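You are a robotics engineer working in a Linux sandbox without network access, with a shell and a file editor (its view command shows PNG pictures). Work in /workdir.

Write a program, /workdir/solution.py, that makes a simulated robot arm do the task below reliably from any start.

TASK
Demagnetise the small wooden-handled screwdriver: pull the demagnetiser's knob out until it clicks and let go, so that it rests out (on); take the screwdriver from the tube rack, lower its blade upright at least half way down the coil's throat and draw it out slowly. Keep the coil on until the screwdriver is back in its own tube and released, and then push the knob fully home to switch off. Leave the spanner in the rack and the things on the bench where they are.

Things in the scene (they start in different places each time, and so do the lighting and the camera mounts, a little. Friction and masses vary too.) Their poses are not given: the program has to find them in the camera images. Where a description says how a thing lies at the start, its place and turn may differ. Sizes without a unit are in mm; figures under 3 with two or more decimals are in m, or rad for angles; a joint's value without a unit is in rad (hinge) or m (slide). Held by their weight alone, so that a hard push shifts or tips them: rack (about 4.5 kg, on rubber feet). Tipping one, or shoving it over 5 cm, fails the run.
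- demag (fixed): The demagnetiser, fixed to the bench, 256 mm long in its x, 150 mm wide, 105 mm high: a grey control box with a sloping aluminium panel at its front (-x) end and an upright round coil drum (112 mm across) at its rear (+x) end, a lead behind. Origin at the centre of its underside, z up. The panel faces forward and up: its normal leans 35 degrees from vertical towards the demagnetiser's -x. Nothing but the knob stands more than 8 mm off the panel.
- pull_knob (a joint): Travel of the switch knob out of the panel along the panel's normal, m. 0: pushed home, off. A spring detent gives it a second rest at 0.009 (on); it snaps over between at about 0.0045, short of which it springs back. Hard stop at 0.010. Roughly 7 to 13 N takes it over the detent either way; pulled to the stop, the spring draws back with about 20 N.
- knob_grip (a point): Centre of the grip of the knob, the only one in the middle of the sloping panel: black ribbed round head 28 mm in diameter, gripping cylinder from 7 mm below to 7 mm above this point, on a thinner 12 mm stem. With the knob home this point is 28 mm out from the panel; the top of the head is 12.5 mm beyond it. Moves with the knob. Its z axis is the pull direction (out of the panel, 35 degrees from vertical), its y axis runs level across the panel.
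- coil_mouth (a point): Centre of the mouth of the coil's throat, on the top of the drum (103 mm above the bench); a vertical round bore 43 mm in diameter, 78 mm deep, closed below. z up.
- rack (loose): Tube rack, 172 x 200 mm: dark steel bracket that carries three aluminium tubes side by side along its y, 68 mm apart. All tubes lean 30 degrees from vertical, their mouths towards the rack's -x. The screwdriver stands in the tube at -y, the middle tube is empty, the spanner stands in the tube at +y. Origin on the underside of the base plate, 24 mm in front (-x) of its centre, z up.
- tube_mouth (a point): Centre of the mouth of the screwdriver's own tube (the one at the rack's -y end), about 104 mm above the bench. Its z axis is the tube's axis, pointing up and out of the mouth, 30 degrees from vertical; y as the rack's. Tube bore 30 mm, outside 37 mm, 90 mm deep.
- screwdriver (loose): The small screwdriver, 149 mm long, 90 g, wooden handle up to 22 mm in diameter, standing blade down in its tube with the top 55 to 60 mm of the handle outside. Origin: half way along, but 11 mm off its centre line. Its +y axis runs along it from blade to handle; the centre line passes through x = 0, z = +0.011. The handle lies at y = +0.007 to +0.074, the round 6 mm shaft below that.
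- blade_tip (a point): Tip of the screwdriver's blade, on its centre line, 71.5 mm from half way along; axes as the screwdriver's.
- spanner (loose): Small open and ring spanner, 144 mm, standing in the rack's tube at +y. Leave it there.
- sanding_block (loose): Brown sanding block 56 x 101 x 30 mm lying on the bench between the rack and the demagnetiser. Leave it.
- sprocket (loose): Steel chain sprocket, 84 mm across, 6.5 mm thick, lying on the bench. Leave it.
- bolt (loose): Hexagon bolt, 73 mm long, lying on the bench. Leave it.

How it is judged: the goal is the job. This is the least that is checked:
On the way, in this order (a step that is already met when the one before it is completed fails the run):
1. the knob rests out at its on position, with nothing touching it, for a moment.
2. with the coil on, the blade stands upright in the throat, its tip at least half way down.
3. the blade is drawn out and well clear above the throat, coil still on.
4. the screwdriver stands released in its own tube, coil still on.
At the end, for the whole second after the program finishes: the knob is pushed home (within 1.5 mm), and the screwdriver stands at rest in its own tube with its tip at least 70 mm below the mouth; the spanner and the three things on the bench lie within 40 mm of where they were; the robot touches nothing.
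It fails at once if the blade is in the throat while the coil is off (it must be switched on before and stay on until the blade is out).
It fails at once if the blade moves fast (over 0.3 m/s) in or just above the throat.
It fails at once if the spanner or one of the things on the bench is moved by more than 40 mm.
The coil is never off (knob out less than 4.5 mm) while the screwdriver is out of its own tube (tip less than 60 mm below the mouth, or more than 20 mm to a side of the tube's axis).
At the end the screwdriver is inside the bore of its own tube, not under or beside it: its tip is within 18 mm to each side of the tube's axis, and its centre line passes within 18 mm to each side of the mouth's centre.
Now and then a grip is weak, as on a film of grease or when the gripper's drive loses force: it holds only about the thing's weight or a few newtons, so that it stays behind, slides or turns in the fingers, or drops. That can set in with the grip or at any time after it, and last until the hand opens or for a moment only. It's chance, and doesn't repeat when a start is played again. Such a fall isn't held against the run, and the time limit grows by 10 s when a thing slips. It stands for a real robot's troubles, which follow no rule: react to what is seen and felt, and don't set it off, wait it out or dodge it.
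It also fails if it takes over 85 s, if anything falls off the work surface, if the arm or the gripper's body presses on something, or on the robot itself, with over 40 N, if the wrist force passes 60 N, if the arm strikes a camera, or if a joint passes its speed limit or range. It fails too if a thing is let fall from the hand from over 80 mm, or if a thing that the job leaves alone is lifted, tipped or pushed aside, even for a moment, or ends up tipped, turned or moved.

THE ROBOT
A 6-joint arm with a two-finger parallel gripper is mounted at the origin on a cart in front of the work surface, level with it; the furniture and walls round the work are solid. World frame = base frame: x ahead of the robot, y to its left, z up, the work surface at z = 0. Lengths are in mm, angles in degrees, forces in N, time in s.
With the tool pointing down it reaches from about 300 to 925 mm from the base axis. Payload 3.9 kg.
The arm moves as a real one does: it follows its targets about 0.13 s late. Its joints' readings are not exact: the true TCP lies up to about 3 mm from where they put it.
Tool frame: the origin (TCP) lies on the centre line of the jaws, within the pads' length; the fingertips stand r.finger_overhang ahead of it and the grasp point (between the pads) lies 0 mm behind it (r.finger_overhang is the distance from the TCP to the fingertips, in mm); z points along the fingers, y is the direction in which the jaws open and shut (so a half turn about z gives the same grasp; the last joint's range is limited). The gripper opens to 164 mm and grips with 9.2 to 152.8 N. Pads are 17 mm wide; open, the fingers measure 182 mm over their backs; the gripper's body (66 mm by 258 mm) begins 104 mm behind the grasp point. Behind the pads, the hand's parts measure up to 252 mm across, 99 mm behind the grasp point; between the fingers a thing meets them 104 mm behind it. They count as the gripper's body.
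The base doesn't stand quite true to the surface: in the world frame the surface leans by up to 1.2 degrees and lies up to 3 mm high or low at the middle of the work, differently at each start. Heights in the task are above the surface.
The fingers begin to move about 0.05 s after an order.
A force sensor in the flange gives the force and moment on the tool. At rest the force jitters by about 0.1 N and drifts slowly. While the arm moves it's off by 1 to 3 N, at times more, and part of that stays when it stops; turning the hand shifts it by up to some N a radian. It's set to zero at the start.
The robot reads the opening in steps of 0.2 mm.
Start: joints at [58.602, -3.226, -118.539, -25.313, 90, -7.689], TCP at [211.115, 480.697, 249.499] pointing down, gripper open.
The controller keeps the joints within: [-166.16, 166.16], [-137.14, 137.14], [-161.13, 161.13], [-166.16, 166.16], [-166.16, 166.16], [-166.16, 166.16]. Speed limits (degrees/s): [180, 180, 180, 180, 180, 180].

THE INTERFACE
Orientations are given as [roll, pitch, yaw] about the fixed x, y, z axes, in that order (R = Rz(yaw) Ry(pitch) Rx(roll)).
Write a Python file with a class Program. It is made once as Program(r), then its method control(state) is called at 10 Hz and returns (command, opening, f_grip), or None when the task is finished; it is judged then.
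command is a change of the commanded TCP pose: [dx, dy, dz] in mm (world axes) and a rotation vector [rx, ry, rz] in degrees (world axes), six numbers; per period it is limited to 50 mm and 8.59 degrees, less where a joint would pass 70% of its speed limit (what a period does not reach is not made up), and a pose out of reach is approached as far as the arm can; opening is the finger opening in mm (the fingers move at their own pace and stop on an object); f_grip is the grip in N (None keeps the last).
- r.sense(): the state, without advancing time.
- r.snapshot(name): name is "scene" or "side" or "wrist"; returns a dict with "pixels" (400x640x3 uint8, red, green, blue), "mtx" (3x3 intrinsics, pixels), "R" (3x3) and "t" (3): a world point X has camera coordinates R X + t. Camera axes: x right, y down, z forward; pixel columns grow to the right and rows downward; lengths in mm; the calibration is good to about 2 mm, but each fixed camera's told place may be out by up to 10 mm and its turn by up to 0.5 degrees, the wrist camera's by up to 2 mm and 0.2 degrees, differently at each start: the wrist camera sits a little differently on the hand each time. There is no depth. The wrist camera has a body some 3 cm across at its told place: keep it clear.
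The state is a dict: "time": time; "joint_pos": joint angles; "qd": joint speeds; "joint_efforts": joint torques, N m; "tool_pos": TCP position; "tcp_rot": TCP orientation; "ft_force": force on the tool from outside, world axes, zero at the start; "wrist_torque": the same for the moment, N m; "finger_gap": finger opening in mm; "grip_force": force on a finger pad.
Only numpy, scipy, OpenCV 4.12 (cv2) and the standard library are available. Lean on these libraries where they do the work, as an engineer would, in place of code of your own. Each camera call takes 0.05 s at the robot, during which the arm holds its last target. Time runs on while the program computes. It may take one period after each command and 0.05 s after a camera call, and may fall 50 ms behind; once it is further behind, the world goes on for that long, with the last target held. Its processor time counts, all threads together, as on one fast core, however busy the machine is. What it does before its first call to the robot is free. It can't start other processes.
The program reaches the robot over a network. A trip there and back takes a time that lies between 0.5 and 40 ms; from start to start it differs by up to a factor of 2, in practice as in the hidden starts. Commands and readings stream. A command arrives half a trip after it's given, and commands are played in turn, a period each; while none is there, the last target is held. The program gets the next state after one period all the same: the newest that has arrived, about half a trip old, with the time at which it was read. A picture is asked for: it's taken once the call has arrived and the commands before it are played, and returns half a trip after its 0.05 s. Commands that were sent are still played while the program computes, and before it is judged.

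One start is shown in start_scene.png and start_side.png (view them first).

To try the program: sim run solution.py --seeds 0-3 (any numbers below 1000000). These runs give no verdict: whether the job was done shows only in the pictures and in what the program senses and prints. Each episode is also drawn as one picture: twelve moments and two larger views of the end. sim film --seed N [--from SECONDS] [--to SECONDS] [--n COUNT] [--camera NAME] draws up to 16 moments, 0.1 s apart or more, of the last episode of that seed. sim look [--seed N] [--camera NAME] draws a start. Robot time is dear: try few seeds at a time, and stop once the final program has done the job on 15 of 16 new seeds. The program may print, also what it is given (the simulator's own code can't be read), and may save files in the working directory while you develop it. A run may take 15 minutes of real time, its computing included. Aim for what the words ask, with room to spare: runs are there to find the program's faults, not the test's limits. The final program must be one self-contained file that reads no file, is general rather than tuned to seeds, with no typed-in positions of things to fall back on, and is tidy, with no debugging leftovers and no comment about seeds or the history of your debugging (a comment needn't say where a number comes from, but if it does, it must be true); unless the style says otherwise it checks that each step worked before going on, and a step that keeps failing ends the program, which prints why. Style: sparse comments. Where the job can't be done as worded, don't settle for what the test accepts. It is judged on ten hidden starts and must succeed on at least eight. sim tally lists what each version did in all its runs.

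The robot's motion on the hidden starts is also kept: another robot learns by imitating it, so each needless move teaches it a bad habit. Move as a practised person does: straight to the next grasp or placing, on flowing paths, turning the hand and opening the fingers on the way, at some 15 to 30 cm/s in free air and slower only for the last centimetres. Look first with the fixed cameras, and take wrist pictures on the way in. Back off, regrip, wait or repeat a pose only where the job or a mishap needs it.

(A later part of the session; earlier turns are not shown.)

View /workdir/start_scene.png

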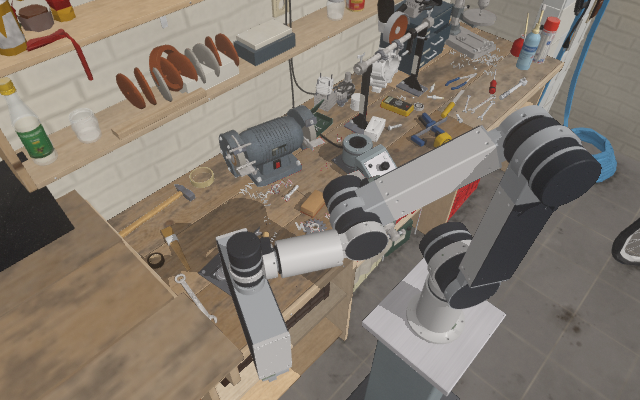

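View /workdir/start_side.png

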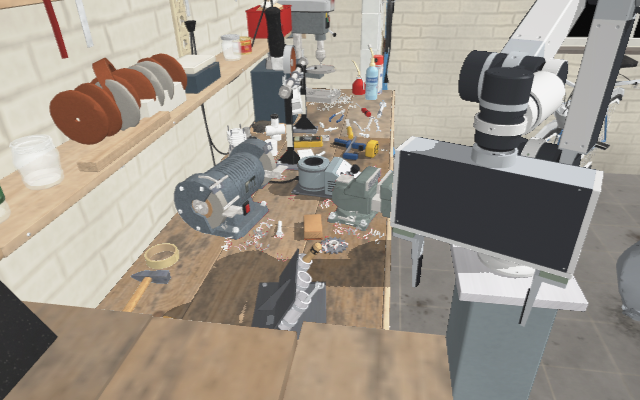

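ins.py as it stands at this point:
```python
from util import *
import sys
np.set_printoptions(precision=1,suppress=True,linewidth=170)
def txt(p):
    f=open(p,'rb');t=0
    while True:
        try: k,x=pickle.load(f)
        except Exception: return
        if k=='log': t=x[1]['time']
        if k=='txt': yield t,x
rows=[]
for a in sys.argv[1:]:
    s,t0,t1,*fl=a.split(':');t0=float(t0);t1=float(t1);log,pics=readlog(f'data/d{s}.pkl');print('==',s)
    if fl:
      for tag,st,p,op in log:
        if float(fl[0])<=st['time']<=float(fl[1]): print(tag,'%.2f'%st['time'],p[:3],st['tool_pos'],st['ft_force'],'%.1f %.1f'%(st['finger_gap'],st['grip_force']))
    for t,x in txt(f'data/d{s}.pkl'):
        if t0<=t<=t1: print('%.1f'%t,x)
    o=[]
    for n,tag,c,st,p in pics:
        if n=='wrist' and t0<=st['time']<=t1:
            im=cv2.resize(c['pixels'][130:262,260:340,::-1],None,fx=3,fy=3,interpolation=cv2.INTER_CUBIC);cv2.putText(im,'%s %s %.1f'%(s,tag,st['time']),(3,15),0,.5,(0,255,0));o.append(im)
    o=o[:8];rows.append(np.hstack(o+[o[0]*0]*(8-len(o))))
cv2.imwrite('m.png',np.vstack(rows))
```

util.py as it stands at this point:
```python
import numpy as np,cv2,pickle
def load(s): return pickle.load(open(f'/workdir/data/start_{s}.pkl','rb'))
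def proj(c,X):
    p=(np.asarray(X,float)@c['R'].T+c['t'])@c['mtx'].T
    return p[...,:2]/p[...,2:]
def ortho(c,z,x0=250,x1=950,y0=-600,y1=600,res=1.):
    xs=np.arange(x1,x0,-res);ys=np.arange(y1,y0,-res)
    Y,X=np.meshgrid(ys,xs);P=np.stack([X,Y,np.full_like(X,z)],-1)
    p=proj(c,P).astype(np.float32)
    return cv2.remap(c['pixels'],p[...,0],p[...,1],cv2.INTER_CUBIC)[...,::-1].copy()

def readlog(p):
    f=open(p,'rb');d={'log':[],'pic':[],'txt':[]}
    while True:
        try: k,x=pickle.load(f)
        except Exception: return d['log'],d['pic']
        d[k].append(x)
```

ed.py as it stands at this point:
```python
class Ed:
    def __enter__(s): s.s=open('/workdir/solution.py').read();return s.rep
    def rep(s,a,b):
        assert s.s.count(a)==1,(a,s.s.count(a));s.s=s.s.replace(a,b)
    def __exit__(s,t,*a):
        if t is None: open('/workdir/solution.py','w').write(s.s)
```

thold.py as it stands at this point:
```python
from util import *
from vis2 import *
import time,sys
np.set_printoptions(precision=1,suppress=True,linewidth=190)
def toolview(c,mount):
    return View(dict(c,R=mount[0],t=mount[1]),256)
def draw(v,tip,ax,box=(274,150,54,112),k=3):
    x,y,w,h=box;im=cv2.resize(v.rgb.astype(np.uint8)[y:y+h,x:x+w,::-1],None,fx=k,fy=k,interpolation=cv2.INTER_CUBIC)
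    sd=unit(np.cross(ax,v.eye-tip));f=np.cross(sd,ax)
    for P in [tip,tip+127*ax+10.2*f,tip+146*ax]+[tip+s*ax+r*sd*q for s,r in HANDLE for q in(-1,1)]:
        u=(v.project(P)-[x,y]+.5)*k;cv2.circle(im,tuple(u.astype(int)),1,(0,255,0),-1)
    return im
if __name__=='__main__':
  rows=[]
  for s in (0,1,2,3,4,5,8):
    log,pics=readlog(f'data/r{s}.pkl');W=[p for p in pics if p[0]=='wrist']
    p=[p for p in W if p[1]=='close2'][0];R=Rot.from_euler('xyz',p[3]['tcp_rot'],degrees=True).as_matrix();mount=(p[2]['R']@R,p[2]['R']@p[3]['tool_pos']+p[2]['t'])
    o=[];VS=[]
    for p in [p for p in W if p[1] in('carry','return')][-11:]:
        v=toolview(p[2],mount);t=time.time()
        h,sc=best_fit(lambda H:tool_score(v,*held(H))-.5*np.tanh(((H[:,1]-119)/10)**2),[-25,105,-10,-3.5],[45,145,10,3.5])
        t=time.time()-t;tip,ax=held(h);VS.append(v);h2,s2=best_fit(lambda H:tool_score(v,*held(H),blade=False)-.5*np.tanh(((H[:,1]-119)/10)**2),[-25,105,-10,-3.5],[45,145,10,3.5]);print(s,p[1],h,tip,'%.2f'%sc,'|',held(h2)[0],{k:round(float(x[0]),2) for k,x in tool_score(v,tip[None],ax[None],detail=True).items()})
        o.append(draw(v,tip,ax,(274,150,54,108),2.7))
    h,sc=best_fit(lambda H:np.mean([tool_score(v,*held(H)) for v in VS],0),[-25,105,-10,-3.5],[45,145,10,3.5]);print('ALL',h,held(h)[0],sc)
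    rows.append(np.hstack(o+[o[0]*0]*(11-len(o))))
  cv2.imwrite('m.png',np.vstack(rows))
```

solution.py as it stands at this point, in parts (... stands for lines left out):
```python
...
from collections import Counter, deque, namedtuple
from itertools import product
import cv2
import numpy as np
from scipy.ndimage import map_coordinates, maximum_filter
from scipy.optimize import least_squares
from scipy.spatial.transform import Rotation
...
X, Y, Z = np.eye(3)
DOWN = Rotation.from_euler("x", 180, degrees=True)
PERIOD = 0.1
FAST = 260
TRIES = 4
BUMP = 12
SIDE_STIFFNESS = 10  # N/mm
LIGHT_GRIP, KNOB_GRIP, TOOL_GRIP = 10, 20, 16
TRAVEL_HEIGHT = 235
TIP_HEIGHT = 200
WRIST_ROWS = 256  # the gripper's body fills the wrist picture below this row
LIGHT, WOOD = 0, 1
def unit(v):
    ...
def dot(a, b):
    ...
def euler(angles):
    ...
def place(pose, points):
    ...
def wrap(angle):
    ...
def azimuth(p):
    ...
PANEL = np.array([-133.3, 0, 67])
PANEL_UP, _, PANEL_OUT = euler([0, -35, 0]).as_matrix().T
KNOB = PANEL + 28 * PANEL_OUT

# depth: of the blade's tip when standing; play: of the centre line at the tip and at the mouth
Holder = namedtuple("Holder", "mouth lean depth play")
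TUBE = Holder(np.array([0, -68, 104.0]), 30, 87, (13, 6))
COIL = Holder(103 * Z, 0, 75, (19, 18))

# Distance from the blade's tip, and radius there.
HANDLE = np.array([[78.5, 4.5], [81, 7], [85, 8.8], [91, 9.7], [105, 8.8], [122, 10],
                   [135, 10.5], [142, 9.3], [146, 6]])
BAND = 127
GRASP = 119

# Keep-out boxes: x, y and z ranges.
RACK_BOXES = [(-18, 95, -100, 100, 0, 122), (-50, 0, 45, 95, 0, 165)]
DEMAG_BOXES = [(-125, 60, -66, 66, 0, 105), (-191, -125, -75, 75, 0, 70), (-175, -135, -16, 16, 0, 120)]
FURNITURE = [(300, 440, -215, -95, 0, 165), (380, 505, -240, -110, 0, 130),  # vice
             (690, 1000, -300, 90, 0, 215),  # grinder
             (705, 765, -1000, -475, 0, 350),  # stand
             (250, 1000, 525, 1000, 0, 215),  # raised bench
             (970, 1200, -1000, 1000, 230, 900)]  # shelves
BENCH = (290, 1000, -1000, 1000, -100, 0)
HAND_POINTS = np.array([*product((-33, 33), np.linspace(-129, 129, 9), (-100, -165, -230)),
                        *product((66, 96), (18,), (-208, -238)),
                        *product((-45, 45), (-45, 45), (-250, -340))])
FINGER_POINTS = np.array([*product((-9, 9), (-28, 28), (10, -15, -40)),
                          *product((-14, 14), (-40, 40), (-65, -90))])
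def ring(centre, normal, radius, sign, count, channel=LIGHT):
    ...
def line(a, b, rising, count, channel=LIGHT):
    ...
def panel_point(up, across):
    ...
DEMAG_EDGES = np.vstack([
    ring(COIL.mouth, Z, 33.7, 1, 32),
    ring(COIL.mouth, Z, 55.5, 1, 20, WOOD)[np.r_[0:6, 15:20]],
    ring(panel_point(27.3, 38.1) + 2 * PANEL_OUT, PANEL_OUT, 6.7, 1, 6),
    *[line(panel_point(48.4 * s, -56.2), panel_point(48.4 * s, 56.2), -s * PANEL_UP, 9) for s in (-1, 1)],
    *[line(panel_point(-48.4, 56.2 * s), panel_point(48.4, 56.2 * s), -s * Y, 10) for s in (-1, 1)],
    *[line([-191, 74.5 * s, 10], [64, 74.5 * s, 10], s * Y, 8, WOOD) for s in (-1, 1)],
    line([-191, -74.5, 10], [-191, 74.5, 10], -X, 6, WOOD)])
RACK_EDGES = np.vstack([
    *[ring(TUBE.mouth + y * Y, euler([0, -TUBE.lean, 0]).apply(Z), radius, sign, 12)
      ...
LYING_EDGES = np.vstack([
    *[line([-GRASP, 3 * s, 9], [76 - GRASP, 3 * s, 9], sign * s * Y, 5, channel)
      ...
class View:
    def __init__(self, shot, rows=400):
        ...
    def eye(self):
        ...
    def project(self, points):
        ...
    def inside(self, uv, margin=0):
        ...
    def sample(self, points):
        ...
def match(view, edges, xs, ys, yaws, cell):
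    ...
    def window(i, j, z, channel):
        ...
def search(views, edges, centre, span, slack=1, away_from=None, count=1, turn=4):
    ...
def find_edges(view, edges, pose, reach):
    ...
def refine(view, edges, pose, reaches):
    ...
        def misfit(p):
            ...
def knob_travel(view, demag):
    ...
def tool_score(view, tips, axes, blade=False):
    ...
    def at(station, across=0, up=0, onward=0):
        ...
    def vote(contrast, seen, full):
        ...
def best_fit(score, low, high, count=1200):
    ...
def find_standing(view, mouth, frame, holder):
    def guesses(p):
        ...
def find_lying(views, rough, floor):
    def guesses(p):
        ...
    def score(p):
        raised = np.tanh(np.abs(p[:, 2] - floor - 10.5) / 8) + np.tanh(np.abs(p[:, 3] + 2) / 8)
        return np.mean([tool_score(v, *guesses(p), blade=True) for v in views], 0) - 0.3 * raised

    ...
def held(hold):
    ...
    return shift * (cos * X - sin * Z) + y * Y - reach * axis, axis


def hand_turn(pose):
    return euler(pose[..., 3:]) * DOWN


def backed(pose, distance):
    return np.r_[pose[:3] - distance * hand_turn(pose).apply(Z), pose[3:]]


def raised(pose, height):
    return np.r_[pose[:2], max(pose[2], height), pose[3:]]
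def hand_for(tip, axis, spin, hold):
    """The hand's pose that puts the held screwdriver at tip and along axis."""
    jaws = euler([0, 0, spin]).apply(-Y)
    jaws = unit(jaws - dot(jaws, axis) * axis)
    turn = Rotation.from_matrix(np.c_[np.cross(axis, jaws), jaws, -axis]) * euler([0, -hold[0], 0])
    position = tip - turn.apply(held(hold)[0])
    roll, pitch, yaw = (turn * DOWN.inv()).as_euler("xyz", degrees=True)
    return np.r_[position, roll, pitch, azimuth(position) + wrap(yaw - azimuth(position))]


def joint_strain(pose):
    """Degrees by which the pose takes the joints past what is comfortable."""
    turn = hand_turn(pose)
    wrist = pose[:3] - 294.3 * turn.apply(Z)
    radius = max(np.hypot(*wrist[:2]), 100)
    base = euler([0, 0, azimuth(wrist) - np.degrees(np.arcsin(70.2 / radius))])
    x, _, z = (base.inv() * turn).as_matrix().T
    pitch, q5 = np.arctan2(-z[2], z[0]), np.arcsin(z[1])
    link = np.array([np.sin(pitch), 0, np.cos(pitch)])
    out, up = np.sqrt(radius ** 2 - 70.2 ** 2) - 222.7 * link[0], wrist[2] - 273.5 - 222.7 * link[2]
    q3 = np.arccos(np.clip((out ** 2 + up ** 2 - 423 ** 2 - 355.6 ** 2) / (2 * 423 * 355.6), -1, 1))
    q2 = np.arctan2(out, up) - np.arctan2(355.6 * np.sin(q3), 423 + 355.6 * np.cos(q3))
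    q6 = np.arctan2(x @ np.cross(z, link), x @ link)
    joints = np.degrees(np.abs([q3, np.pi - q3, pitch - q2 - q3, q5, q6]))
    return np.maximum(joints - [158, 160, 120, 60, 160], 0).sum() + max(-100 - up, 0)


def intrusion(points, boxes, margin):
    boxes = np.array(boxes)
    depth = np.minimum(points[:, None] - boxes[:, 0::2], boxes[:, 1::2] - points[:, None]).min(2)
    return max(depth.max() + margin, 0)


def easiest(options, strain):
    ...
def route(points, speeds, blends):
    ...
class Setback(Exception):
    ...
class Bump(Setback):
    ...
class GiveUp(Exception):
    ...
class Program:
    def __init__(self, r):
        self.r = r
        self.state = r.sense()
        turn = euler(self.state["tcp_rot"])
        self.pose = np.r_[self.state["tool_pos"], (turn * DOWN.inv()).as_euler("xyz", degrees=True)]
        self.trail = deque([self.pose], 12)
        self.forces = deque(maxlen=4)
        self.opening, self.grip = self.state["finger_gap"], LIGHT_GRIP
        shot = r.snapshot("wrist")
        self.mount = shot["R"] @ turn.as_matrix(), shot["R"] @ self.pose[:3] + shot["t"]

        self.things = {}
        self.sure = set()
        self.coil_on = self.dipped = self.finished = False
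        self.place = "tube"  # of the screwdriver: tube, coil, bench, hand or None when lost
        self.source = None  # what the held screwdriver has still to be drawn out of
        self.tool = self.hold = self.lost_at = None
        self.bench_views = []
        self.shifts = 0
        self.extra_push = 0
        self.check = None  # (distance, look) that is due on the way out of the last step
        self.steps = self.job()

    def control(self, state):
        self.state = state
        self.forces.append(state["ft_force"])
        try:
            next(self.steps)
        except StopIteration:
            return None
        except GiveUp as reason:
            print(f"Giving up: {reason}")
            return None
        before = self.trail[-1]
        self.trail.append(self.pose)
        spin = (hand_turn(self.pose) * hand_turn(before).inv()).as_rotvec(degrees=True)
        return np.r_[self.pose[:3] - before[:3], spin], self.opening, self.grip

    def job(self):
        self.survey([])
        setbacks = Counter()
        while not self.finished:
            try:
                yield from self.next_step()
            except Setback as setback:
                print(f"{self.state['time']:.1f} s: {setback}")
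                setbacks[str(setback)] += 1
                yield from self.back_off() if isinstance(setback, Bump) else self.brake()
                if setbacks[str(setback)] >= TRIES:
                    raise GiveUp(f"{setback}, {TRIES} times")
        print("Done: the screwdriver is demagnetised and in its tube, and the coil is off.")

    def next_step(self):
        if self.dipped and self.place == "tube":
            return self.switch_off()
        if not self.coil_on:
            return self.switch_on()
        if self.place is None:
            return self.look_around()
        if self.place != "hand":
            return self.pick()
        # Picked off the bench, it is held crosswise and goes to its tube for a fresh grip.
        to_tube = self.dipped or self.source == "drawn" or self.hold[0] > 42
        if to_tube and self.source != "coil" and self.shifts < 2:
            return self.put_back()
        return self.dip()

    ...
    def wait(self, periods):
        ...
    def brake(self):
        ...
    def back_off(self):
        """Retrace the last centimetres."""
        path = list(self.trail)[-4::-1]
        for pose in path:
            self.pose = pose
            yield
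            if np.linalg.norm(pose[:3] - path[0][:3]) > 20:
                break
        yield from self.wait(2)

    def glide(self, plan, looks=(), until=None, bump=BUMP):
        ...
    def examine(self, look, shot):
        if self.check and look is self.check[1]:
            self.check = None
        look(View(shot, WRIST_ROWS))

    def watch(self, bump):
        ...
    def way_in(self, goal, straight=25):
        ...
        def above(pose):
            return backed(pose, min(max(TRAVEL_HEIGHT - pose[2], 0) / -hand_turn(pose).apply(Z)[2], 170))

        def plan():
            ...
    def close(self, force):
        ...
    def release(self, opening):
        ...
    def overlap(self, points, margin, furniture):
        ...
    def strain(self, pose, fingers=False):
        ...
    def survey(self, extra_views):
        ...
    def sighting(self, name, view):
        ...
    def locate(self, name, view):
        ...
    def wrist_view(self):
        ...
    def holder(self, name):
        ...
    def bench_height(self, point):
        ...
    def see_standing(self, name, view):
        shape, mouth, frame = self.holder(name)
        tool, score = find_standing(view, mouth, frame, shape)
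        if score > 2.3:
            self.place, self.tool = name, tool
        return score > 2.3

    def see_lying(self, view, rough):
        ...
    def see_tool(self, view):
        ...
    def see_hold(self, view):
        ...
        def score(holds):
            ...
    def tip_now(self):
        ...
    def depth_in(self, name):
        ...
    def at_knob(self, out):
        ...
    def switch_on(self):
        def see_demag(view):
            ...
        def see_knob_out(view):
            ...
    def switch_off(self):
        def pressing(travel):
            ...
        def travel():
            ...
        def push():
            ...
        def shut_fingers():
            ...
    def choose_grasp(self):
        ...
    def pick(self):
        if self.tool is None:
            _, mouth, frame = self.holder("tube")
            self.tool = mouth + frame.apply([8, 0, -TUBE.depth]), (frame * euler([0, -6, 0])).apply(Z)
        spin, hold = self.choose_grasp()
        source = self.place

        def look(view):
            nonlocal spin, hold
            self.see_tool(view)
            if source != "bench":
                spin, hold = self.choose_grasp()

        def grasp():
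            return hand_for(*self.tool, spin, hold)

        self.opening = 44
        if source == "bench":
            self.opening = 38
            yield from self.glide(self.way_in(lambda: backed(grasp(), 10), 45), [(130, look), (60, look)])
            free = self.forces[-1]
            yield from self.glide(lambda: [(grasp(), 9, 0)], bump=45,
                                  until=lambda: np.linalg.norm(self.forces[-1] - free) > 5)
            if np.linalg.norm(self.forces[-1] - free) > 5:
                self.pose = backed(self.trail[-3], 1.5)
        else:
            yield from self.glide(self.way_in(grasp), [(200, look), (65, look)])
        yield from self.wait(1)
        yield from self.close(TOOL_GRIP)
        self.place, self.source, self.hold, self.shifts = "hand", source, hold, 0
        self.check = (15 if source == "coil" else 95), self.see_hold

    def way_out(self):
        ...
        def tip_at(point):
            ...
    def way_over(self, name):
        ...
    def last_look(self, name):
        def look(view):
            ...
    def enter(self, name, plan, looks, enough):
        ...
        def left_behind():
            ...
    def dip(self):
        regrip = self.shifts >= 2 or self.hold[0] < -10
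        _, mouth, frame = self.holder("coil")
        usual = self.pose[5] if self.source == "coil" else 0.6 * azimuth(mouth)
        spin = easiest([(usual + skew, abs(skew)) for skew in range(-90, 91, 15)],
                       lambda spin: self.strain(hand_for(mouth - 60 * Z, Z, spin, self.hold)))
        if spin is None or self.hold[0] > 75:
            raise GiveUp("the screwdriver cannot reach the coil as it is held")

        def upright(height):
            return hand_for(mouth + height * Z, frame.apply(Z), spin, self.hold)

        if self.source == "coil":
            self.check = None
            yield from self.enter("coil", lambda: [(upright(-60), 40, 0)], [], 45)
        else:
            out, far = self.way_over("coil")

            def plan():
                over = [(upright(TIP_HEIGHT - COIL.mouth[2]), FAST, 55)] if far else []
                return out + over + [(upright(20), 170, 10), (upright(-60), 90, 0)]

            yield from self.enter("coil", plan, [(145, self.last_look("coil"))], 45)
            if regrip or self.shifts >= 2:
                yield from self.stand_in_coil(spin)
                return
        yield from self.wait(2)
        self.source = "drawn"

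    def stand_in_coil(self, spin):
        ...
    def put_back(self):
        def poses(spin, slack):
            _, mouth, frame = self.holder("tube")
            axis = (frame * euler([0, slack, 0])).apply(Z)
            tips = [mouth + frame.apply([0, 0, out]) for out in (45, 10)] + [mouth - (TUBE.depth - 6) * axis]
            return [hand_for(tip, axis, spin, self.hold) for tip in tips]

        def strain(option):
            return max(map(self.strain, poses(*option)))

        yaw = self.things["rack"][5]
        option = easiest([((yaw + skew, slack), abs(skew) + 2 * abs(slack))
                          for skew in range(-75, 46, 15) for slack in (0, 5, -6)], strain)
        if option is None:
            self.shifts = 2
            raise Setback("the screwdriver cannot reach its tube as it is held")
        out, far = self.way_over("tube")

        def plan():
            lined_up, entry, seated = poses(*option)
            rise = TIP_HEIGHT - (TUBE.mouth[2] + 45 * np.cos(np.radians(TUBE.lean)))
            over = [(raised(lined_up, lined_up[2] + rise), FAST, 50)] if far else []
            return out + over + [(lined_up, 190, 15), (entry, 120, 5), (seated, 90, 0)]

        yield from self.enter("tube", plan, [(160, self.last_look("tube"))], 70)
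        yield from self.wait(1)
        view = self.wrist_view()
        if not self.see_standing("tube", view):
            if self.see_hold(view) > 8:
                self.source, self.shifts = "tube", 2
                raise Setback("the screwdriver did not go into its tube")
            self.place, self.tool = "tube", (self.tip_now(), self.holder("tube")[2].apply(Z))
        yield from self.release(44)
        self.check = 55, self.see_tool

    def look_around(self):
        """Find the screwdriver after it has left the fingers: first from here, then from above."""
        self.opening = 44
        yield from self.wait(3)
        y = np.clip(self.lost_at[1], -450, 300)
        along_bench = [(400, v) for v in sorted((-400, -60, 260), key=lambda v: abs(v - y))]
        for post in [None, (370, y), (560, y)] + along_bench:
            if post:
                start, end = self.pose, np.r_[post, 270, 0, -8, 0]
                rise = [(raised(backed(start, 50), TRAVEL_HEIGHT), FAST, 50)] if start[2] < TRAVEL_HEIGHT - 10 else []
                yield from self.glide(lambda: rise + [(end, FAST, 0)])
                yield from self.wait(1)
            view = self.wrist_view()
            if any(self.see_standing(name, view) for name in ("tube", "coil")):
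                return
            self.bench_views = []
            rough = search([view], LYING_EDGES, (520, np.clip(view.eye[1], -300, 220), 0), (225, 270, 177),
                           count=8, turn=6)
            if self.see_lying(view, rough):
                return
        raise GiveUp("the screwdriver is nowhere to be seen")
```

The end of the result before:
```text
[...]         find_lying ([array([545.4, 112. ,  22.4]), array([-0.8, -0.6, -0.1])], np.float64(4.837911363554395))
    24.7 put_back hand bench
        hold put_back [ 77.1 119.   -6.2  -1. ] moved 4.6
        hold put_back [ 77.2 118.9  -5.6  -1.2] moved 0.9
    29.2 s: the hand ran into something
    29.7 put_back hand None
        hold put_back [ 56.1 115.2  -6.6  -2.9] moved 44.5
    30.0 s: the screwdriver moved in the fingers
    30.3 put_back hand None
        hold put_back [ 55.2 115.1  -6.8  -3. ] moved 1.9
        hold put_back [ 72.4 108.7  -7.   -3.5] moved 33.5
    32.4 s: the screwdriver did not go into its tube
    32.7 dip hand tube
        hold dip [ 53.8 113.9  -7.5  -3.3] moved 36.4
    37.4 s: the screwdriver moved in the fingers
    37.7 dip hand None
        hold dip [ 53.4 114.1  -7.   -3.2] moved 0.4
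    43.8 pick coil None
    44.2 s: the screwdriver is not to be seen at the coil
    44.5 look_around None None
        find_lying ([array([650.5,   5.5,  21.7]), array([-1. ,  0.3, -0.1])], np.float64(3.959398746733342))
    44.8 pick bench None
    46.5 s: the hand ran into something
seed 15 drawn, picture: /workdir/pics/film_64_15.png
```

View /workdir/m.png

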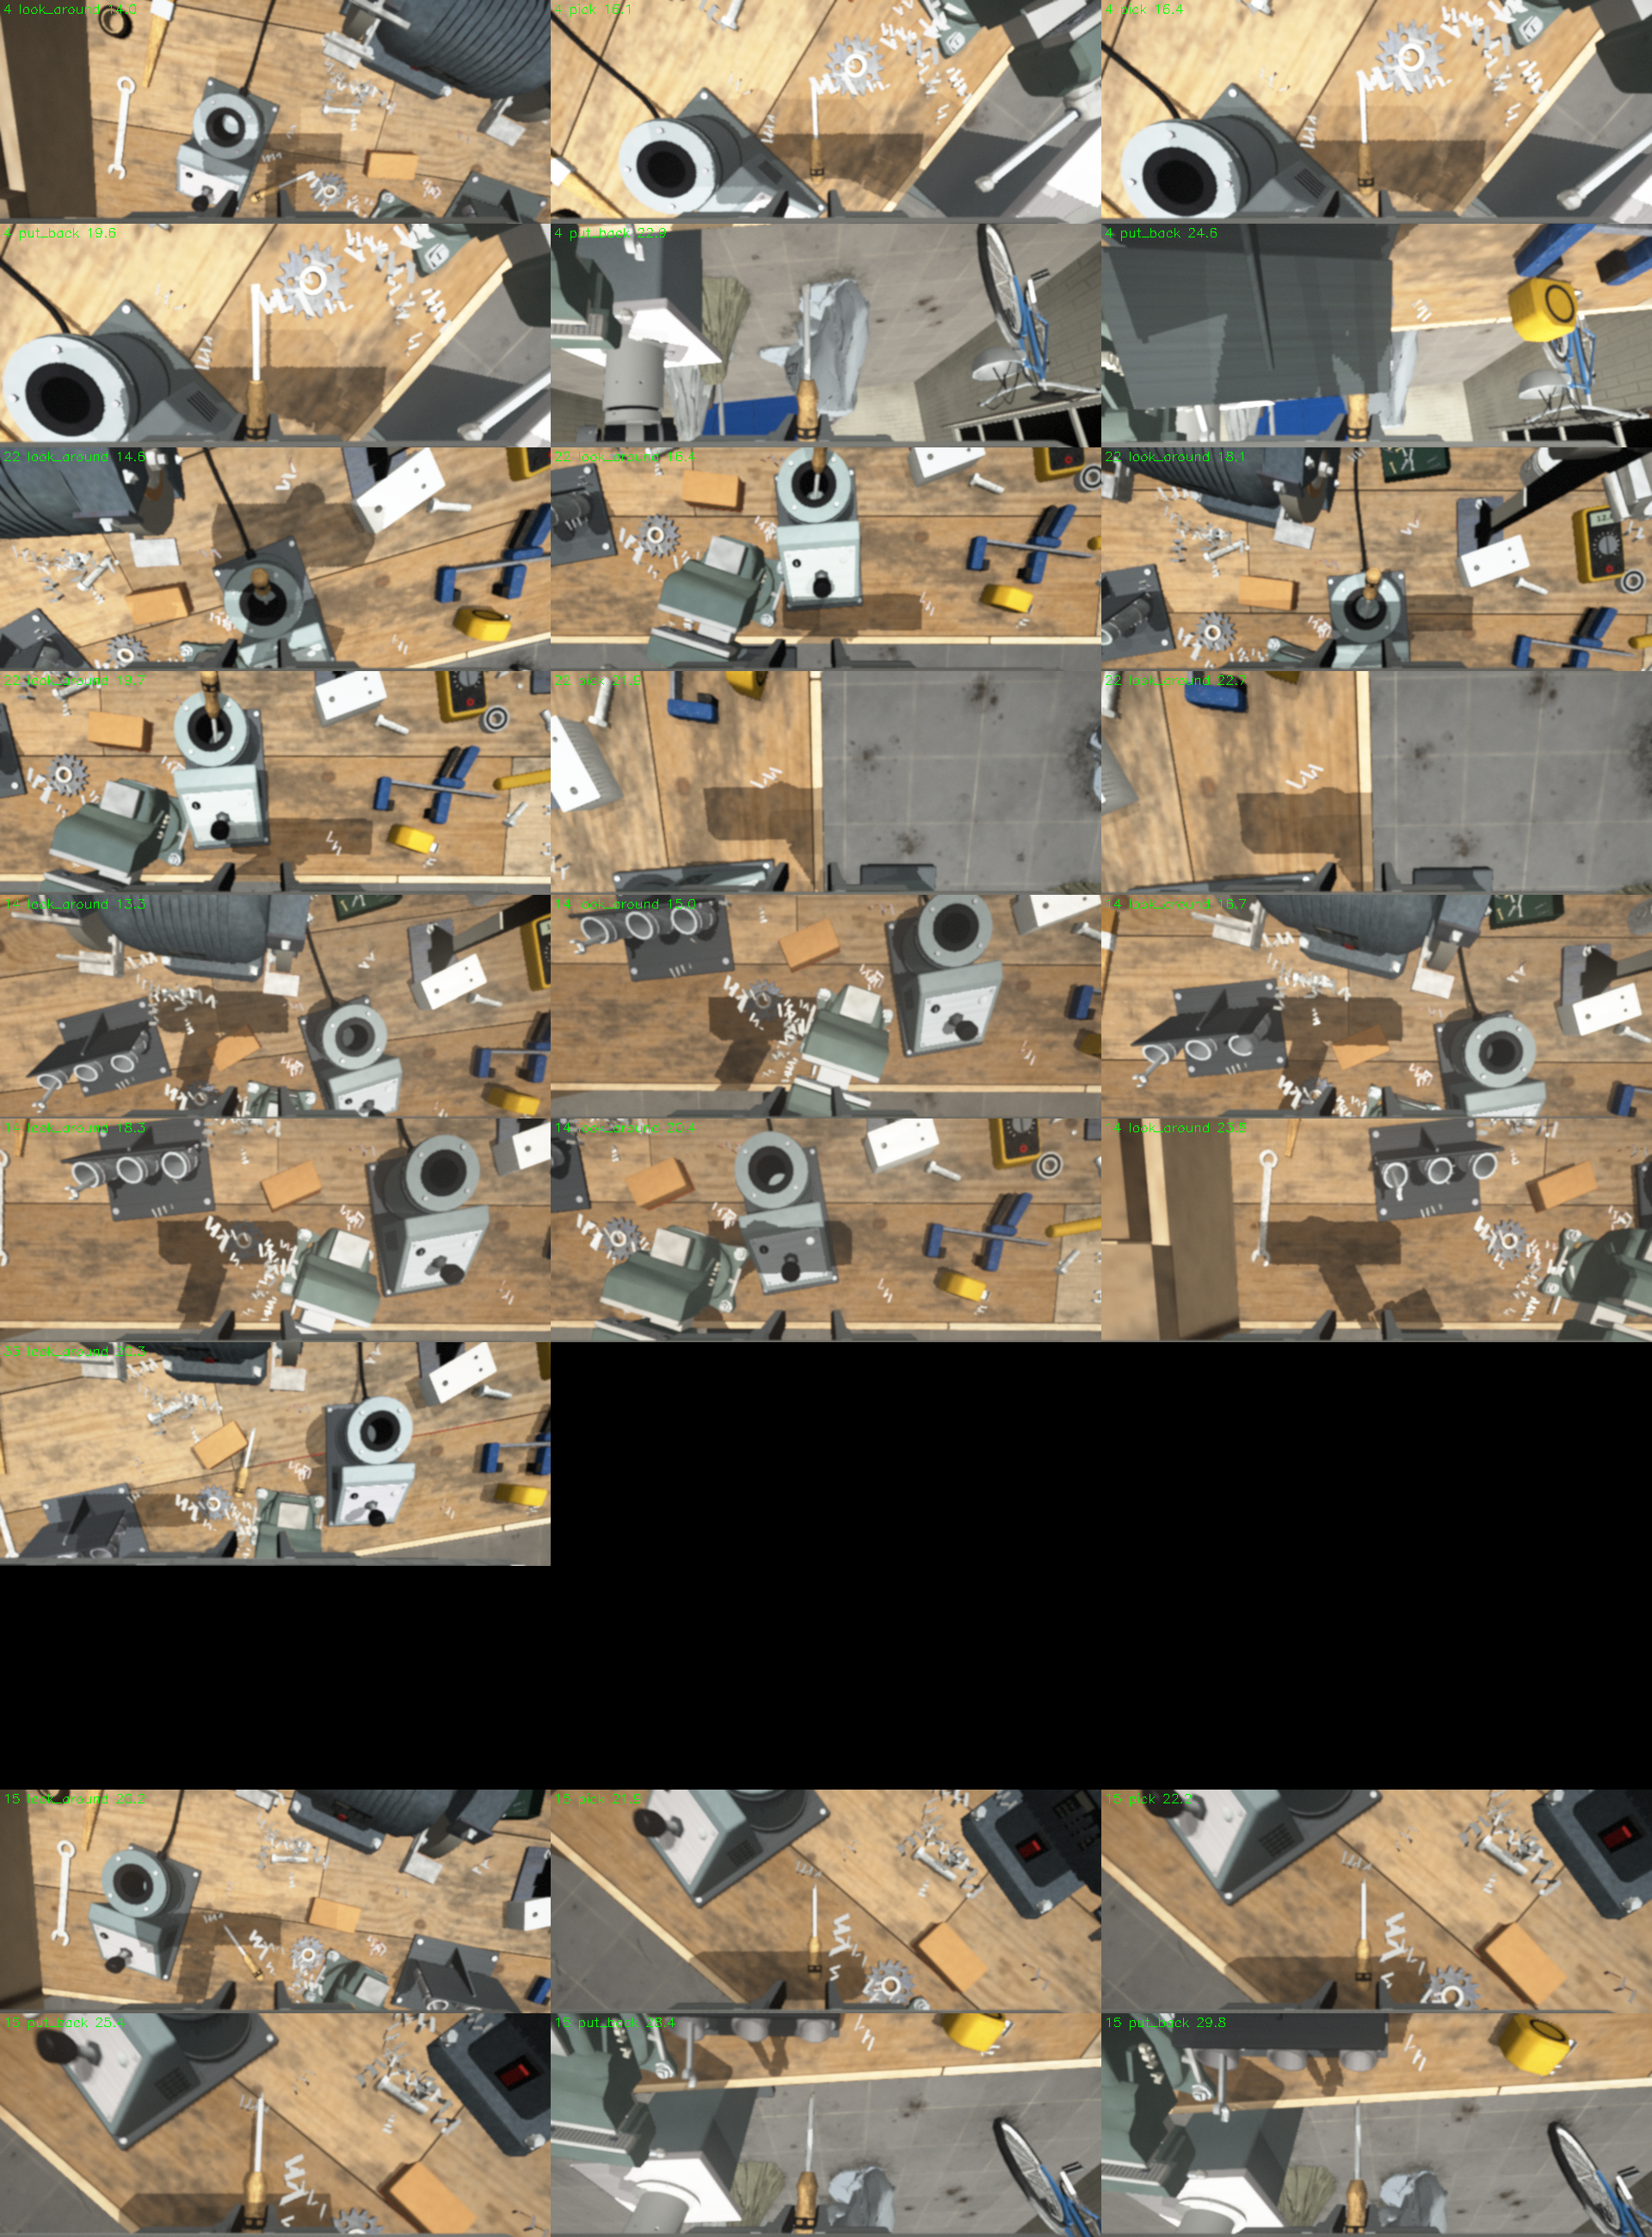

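```bash
cd /workdir; python3 ins.py 15:28:30:45.6:46.6 15:28:30:28.7:29.4 | cut -c1-150; cat > tcoil.py <<'E'
import solution as S
from thold import draw
from util import *
np.set_printoptions(precision=2,suppress=True,linewidth=170)
log,pics=readlog('data/d22.pkl');P=S.Program.__new__(S.Program);P.things={'demag':np.array([587.8,-316.8,2.2,-.3,.6,4.1]),'rack':None};sh,m,F=P.holder('coil');o=[]
for p in [p for p in pics if p[1]=='look_around'][:4]:
    v=S.View(p[2],256);(t,a),sc=S.find_standing(v,m,F,sh);print(t-m,a,sc);u=v.project(m+[10,0,20]).astype(int);o.append(draw(v,t,a,(u[0]-40,max(u[1]-50,0),80,100),5))
cv2.imwrite('m.png',np.hstack(o))
E
python3 tcoil.py
```

View /workdir/m.png

```text
== 15
pick 45.68 [602.1 164.7 233.7] [579.4 157.4 207.5] [ 2.3 -2.2 -0.4] 38.0 0.0
pick 45.78 [588.5 150.2 233.9] [566.3 143.3 207.9] [ 1.2 -2.9 -0.7] 38.0 0.0
pick 45.88 [574.9 135.7 234. ] [552.7 128.9 208. ] [ 1.7 -3.3 -0. ] 38.0 0.0
pick 45.98 [561.3 121.2 234.2] [539.  114.4 208.2] [ 1.5 -2.8 -0.5] 38.0 0.0
pick 46.08 [547.7 106.8 234.4] [525.3  99.9 208.4] [ 2.  -1.9 -0. ] 38.0 0.0
pick 46.18 [534.1  92.3 234.5] [511.5  85.4 208.6] [ 1.8 -2.8  0.3] 38.0 0.0
pick 46.28 [521.4  78.  232.1] [497.8  70.9 208.8] [ 1.3 -2.3  0.1] 38.0 0.0
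pick 46.38 [511.   64.9 224. ] [484.1  56.4 208.9] [ 1.5 -2.5  1.7] 38.0 0.0
pick 46.48 [547.7 106.8 234.4] [473.4  41.9 209.3] [ 38.2 -11.4  14.4] 38.0 18.4
28.4 ('refine', (array([ 457.6, -394.9,   -7.4,    0.6,   -0.3,   -4.6]), np.float64(0.25833333333333336)))
28.4 ('refine', (array([ 465. , -390.8,   10.8,    0.4,   -0.8,   -5.1]), np.float64(0.15)))
28.4 ('refine', (array([ 462.3, -386.5,    3.7,    0.3,   -0.9,   -4.6]), np.float64(0.15833333333333333)))
29.8 ('refine', (array([ 456.1, -394.2,   -7.1,    0.1,   -0.4,   -4.7]), np.float64(0.26666666666666666)))
29.8 ('refine', (array([ 459.4, -345.4,   -8.2,    0.3,   -0.5,   -4.9]), np.float64(0.18333333333333332)))
29.8 ('refine', (array([ 462.7, -352.2,   -0.8,   -0.1,   -0.5,   -4.6]), np.float64(0.15833333333333333)))
== 15
put_back 28.79 [ 380.8 -460.7  201.9] [ 367.2 -460.1  228.8] [-0.5 -2.8 -2.3] 20.4 15.7
put_back 28.89 [ 385.9 -461.   194.6] [ 372.3 -460.2  217.2] [ 0.4 -2.8 -2.6] 20.4 15.7
put_back 28.99 [ 391.  -461.3  187.4] [ 378.  -460.4  207.1] [ 0.9 -2.7 -2.7] 20.4 15.7
put_back 29.09 [ 396.2 -461.6  180.2] [ 383. -460.  198.] [-0.3 -3.1 -2.6] 20.4 15.7
put_back 29.19 [ 380.8 -460.7  201.9] [ 386.3 -462.9  192.9] [-16.1  -2.8  25.7] 20.4 16.0
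put_back 29.29 [ 375.1 -460.3  211.5] [ 389.9 -464.1  188.1] [-11.3  -1.9  15.4] 20.0 16.0
put_back 29.39 [ 369.3 -460.   221.7] [ 387.1 -460.4  193.8] [ 0.5 -2.4 -3.8] 20.0 16.0
28.4 ('refine', (array([ 457.6, -394.9,   -7.4,    0.6,   -0.3,   -4.6]), np.float64(0.25833333333333336)))
28.4 ('refine', (array([ 465. , -390.8,   10.8,    0.4,   -0.8,   -5.1]), np.float64(0.15)))
28.4 ('refine', (array([ 462.3, -386.5,    3.7,    0.3,   -0.9,   -4.6]), np.float64(0.15833333333333333)))
29.8 ('refine', (array([ 456.1, -394.2,   -7.1,    0.1,   -0.4,   -4.7]), np.float64(0.26666666666666666)))
29.8 ('refine', (array([ 459.4, -345.4,   -8.2,    0.3,   -0.5,   -4.9]), np.float64(0.18333333333333332)))
29.8 ('refine', (array([ 462.7, -352.2,   -0.8,   -0.1,   -0.5,   -4.6]), np.float64(0.15833333333333333)))
[-19.51  -4.16 -72.54] [ 0.47 -0.04  0.88] 2.4192162
Traceback (most recent call last):
  File "/workdir/tcoil.py", line 7, in <module>
    v=S.View(p[2],256);(t,a),sc=S.find_standing(v,m,F,sh);print(t-m,a,sc);u=v.project(m+[10,0,20]).astype(int);o.append(draw(v,t,a,(u[0]-40,max(u[1]-50,0),80,100),5))
                                                                                                                        ~~~~^^^^^^^^^^^^^^^^^^^^^^^^^^^^^^^^^^^^^^^^^
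  File "/workdir/thold.py", line 8, in draw
    x,y,w,h=box;im=cv2.resize(v.rgb.astype(np.uint8)[y:y+h,x:x+w,::-1],None,fx=k,fy=k,interpolation=cv2.INTER_CUBIC)
                              ^^^^^
AttributeError: 'View' object has no attribute 'rgb'
```

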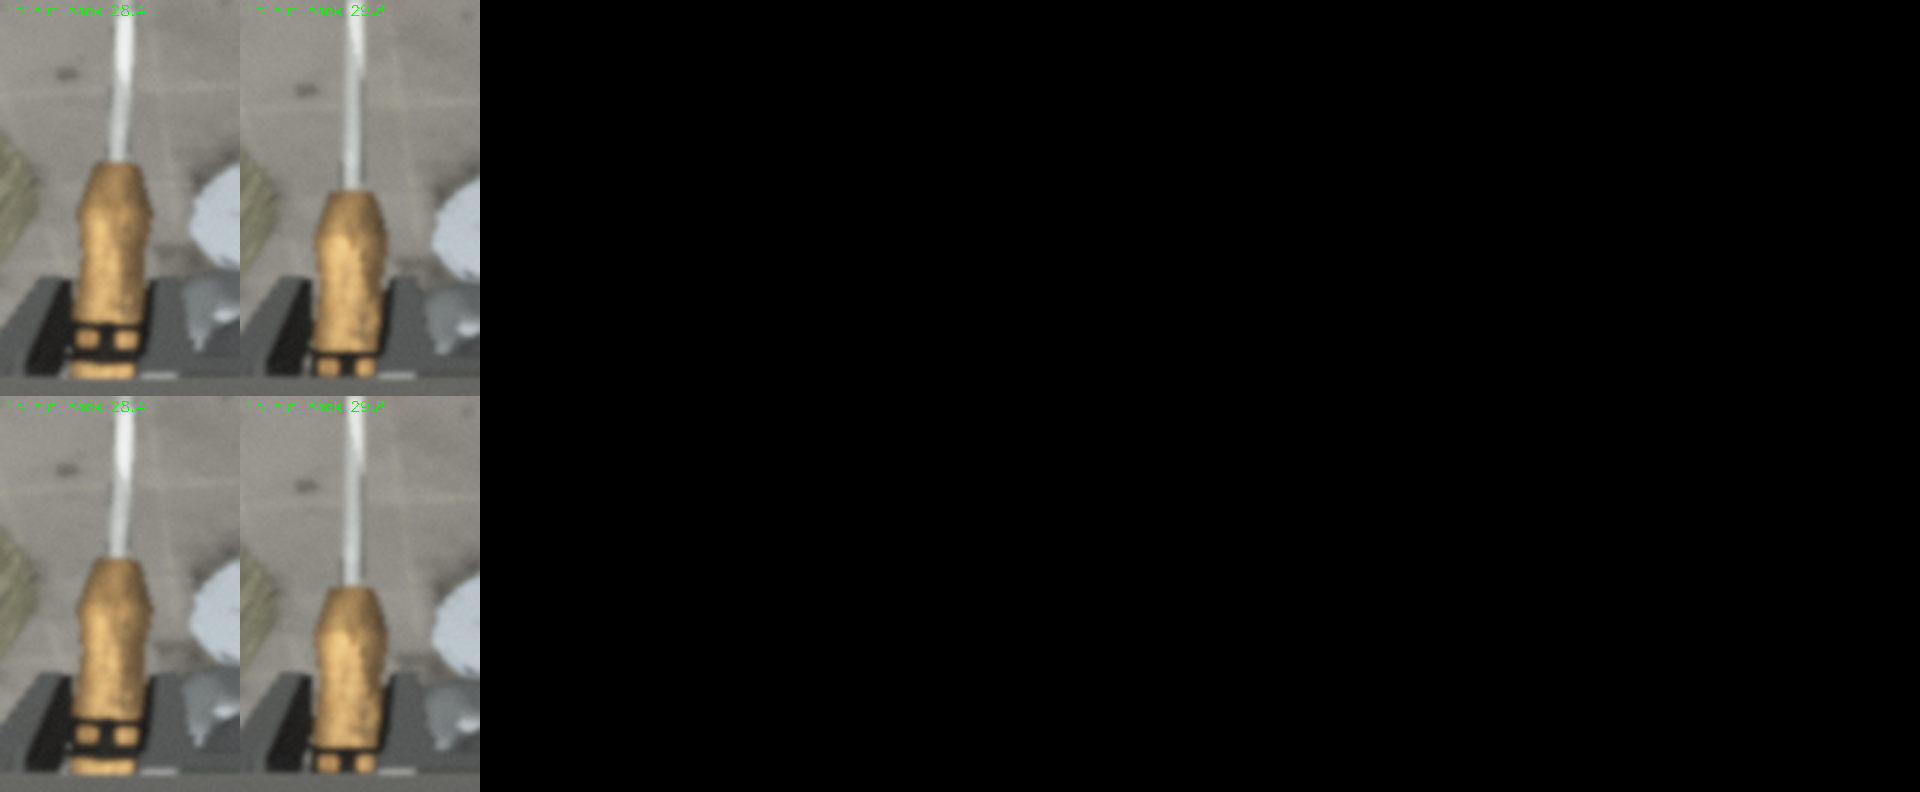

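```bash
cd /workdir; python3 - <<'E'
from ed import Ed
a=open('solution.py').read()
with Ed() as rep:
    i=a.index('def joint_strain');j=a.index('def intrusion')
    rep(a[i:j],'''def joints(pose):
    turn = hand_turn(pose)
    wrist = pose[:3] - 294.3 * turn.apply(Z)
    radius = max(np.hypot(*wrist[:2]), 100)
    q1 = np.arctan2(wrist[1], wrist[0]) - np.arcsin(70.2 / radius)
    x, _, z = (Rotation.from_euler("z", -q1) * turn).as_matrix().T
    pitch = np.arctan2(-z[2], z[0])
    link = np.array([np.sin(pitch), 0, np.cos(pitch)])
    out, up = np.sqrt(radius ** 2 - 70.2 ** 2) - 222.7 * link[0], wrist[2] - 273.5 - 222.7 * link[2]
    q3 = -np.arccos(np.clip((out ** 2 + up ** 2 - 423 ** 2 - 355.6 ** 2) / (2 * 423 * 355.6), -1, 1))
    q2 = np.arctan2(out, up) + np.arctan2(355.6 * np.sin(q3), 423 + 355.6 * np.cos(q3))
    q6 = np.arctan2(x @ np.cross(z, link), x @ link)
    return np.degrees([q1, q2, q3, pitch - q2 + q3, np.arccos(-z[1]), q6])


def joint_strain(pose):
    """Degrees by which the pose takes the joints past what is comfortable."""
    q = joints(pose)
    return np.abs(q - np.clip(q, [-120, -40, -158, -120, 30, -160], [120, 70, -20, 120, 150, 160])).sum()


''')
    i=a.index('    def control(self');j=a.index('    def job(self')
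    rep(a[i:j],'''    def control(self, state):
        self.state = state
        self.forces.append(state["ft_force"])
        sent = self.trail[-1]
        if np.allclose(sent, self.pose):
            try:
                next(self.steps)
            except StopIteration:
                return None
            except GiveUp as reason:
                print(f"Giving up: {reason}")
                return None
            sent = self.trail[-1]
        # The robot drops whatever part of a command passes its limits, so stay within them.
        step = self.pose - sent
        excess = max(1, np.linalg.norm(step[:3]) / 45, np.linalg.norm(step[3:]) / 7,
                     np.abs(wrap(joints(self.pose) - joints(sent))).max() / 10)
        self.trail.append(sent + step / excess)
        spin = (hand_turn(self.trail[-1]) * hand_turn(sent).inv()).as_rotvec(degrees=True)
        return np.r_[step[:3] / excess, spin], self.opening, self.grip

''')
    rep('''        turn = euler(self.state["tcp_rot"])
        self.pose = np.r_[self.state["tool_pos"], (turn * DOWN.inv()).as_euler("xyz", degrees=True)]
''','''        self.pose = hand_pose(self.state["tool_pos"], euler(self.state["tcp_rot"]))
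''')
    rep('''shot["R"] @ turn.as_matrix()''','''shot["R"] @ hand_turn(self.pose).as_matrix()''')
    rep('''    position = tip - turn.apply(held(hold)[0])
    roll, pitch, yaw = (turn * DOWN.inv()).as_euler("xyz", degrees=True)
    return np.r_[position, roll, pitch, azimuth(position) + wrap(yaw - azimuth(position))]
''','''    return hand_pose(tip - turn.apply(held(hold)[0]), turn)
''')
    rep('''def backed(pose''','''def hand_pose(position, turn):
    roll, pitch, yaw = (turn * DOWN.inv()).as_euler("xyz", degrees=True)
    return np.r_[position, roll, pitch, azimuth(position) + wrap(yaw - azimuth(position))]


def backed(pose''')
    rep('''            if np.linalg.norm(pose[:3] - path[0][:3]) > 20:
                break
        yield from self.wait(2)
''','''            if np.linalg.norm(pose[:3] - path[0][:3]) > 20:
                break
        yield from self.wait(4)
''')
    rep('''[[78.5, 4.5], [81, 7], [85, 8.8], [91, 9.7], [105, 8.8], [122, 10],
                   [135, 10.5], [142, 9.3], [146, 6]]''','''[[78.5, 5.4], [92, 9.9], [103, 8.8], [122, 10], [135, 10.5], [142, 9.3], [146, 6]]''')
    rep("75, (19, 18))","75, (21, 23))")
    rep('''        if score > 2.3:
            self.place, self.tool = name, tool
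        return score > 2.3''','''        if score > 2:
            self.place, self.tool = name, tool
        return score > 2''')
    rep("raised = np.tanh(np.abs(p[:, 2] - floor - 10.5) / 8) + np.tanh(np.abs(p[:, 3] + 2) / 8)","askew = 0.4 * np.tanh(np.abs(p[:, 2] - floor - 10.5) / 8) + np.tanh(np.abs(p[:, 3] + 2) / 6)")
    rep("0) - 0.3 * raised","0) - askew")
    # crosswise holds
    rep('''        to_tube = self.dipped or self.source == "drawn" or self.hold[0] > 42
        if to_tube and self.source != "coil" and self.shifts < 2:
            return self.put_back()
''','''        if self.crosswise:
            return self.put_back()
        if (self.dipped or self.source == "drawn") and self.source != "coil" and self.shifts < 2:
            return self.put_back()
''')
    rep('''        self.coil_on = self.dipped = self.finished = False''','''        self.coil_on = self.dipped = self.crosswise = self.finished = False''')
    rep('''        self.check = (15 if source == "coil" else 95), self.see_hold
''','''        self.crosswise = source == "bench"
        self.check = (95, self.see_hold) if source == "tube" else None
''')
    rep('''            self.check = None
            yield from self.enter("coil", lambda: [(upright(-60), 40, 0)], [], 45)''','''            yield from self.enter("coil", lambda: [(upright(-60), 40, 0)], [], 45)''')
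    rep('''        yield from self.enter("tube", plan, [(160, self.last_look("tube"))], 70)
        yield from self.wait(1)
        view = self.wrist_view()
        if not self.see_standing("tube", view):
            if self.see_hold(view) > 8:
                self.source, self.shifts = "tube", 2
                raise Setback("the screwdriver did not go into its tube")
            self.place, self.tool = "tube", (self.tip_now(), self.holder("tube")[2].apply(Z))
        yield from self.release(44)
        self.check = 55, self.see_tool
''','''        # With a crosswise hold the camera sees neither the hold's angle nor the tube's mouth.
        yield from self.enter("tube", plan, [] if self.crosswise else [(160, self.last_look("tube"))], 70)
        yield from self.wait(1)
        if not self.crosswise and not self.see_standing("tube", self.wrist_view()):
            self.source, self.shifts = "tube", 2
            raise Setback("the screwdriver did not go into its tube")
        self.place, self.lost_at = None if self.crosswise else "tube", self.tip_now()
        yield from self.release(44)
        self.check = None if self.crosswise else (55, self.see_tool)
''')
    rep('''        if spin is None or self.hold[0] > 75:''','''        if spin is None:''')
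    rep('''            return backed(pose, min(max(TRAVEL_HEIGHT - pose[2], 0) / -hand_turn(pose).apply(Z)[2], 170))
''','''            steep = -hand_turn(pose).apply(Z)[2]
            return backed(pose, np.clip((TRAVEL_HEIGHT - pose[2]) / steep, 0, 170 if steep > 0.8 else 70))
''')
    rep('''        self.opening = 44
        yield from self.wait(3)
        y =''','''        self.opening = 44
        yield from self.wait(3)
        y =''')
    rep('''            if any(self.see_standing(name, view) for name in ("tube", "coil")):
                return
''','''            if any(self.see_standing(name, view) for name in ("tube", "coil")):
                return
''')
    rep('''        for post in [None, (370, y), (560, y)] + along_bench:''','''        low = self.pose[2] < 160
        for post in ([] if low else [None]) + [(370, y), (560, y)] + along_bench:''')
E
cat > tprof.py <<'E'
import solution as S
from util import *
from scipy.spatial.transform import Rotation as Rot
np.set_printoptions(precision=1,suppress=True,linewidth=170)
for s,true in zip((0,1,2,3,4,5,8),(7.5,21,11.5,54,8,38.5,7.5)):
    log,pics=readlog(f'data/r{s}.pkl');W=[p for p in pics if p[0]=='wrist'];P=S.Program.__new__(S.Program)
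    p=[p for p in W if p[1]=='close2'][0];R=Rot.from_euler('xyz',p[3]['tcp_rot'],degrees=True).as_matrix();P.mount=(p[2]['R']@R,p[2]['R']@p[3]['tool_pos']+p[2]['t']);o=[]
    for p in [p for p in W if p[1] in('carry','return')]:
        P.hold=np.array([20,119,-3,0.]);P.see_hold(S.View(p[2],256));o.append(np.r_[S.held(P.hold)[0][0],P.hold[1]])
    print(s,true,np.array(o).T[0],np.array(o).T[1].mean())
    l=log[150][1];print('   ',S.joints(S.hand_pose(l['tool_pos'],S.euler(l['tcp_rot'])))-l['joint_pos'])
E
python3 tprof.py; sed -i 's/;(t,a),sc/;v.rgb=p[2]["pixels"];(t,a),sc/' tcoil.py; python3 tcoil.py
```

View /workdir/m.png

```text
0 7.5 [6.6 7.4 6.3 7.6 8.  7.9 7.7 7.4] 118.91244144876
    [ 0. -0. -0.  0. -0.  0.]
1 21 [27.1 21.9 21.9 21.3 21.8 21.9 21.4] 118.96513380685657
    [ 0. -0. -0.  0.  0.  0.]
2 11.5 [10.5 11.3 11.2 11.4 12.  11.9 11.5 12.1 11. ] 117.94370882171779
    [ 0. -0. -0.  0. -0.  0.]
3 54 [50.  50.5 51.9 52.2 52.7 52.3 52.2 50.2] 120.10019542352154
    [ 0. -0. -0.  0.  0.  0.]
4 8 [7.3 7.8 6.9 7.9 7.1 8.  8.2 7.8] 119.05384128350067
    [ 0. -0. -0.  0. -0.  0.]
5 38.5 [37.8 37.5 39.6 38.2 37.5 37.9 37.3] 121.02673465972579
    [ 0. -0. -0.  0.  0.  0.]
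8 7.5 [7.  7.1 7.3 6.6 7.7 7.  7.  7.7 7.7] 119.13792840374802
    [ 0. -0. -0.  0. -0.  0.]
[-22.74  12.5  -75.11] [ 0.49 -0.18  0.85] 3.7274263
[  0.72   6.4  -77.52] [ 0.27 -0.15  0.95] 2.0973647
[-20.65  10.77 -74.99] [ 0.5  -0.18  0.85] 3.7026448
[-16.11  -0.88 -71.84] [ 0.48 -0.09  0.87] 2.883213
```

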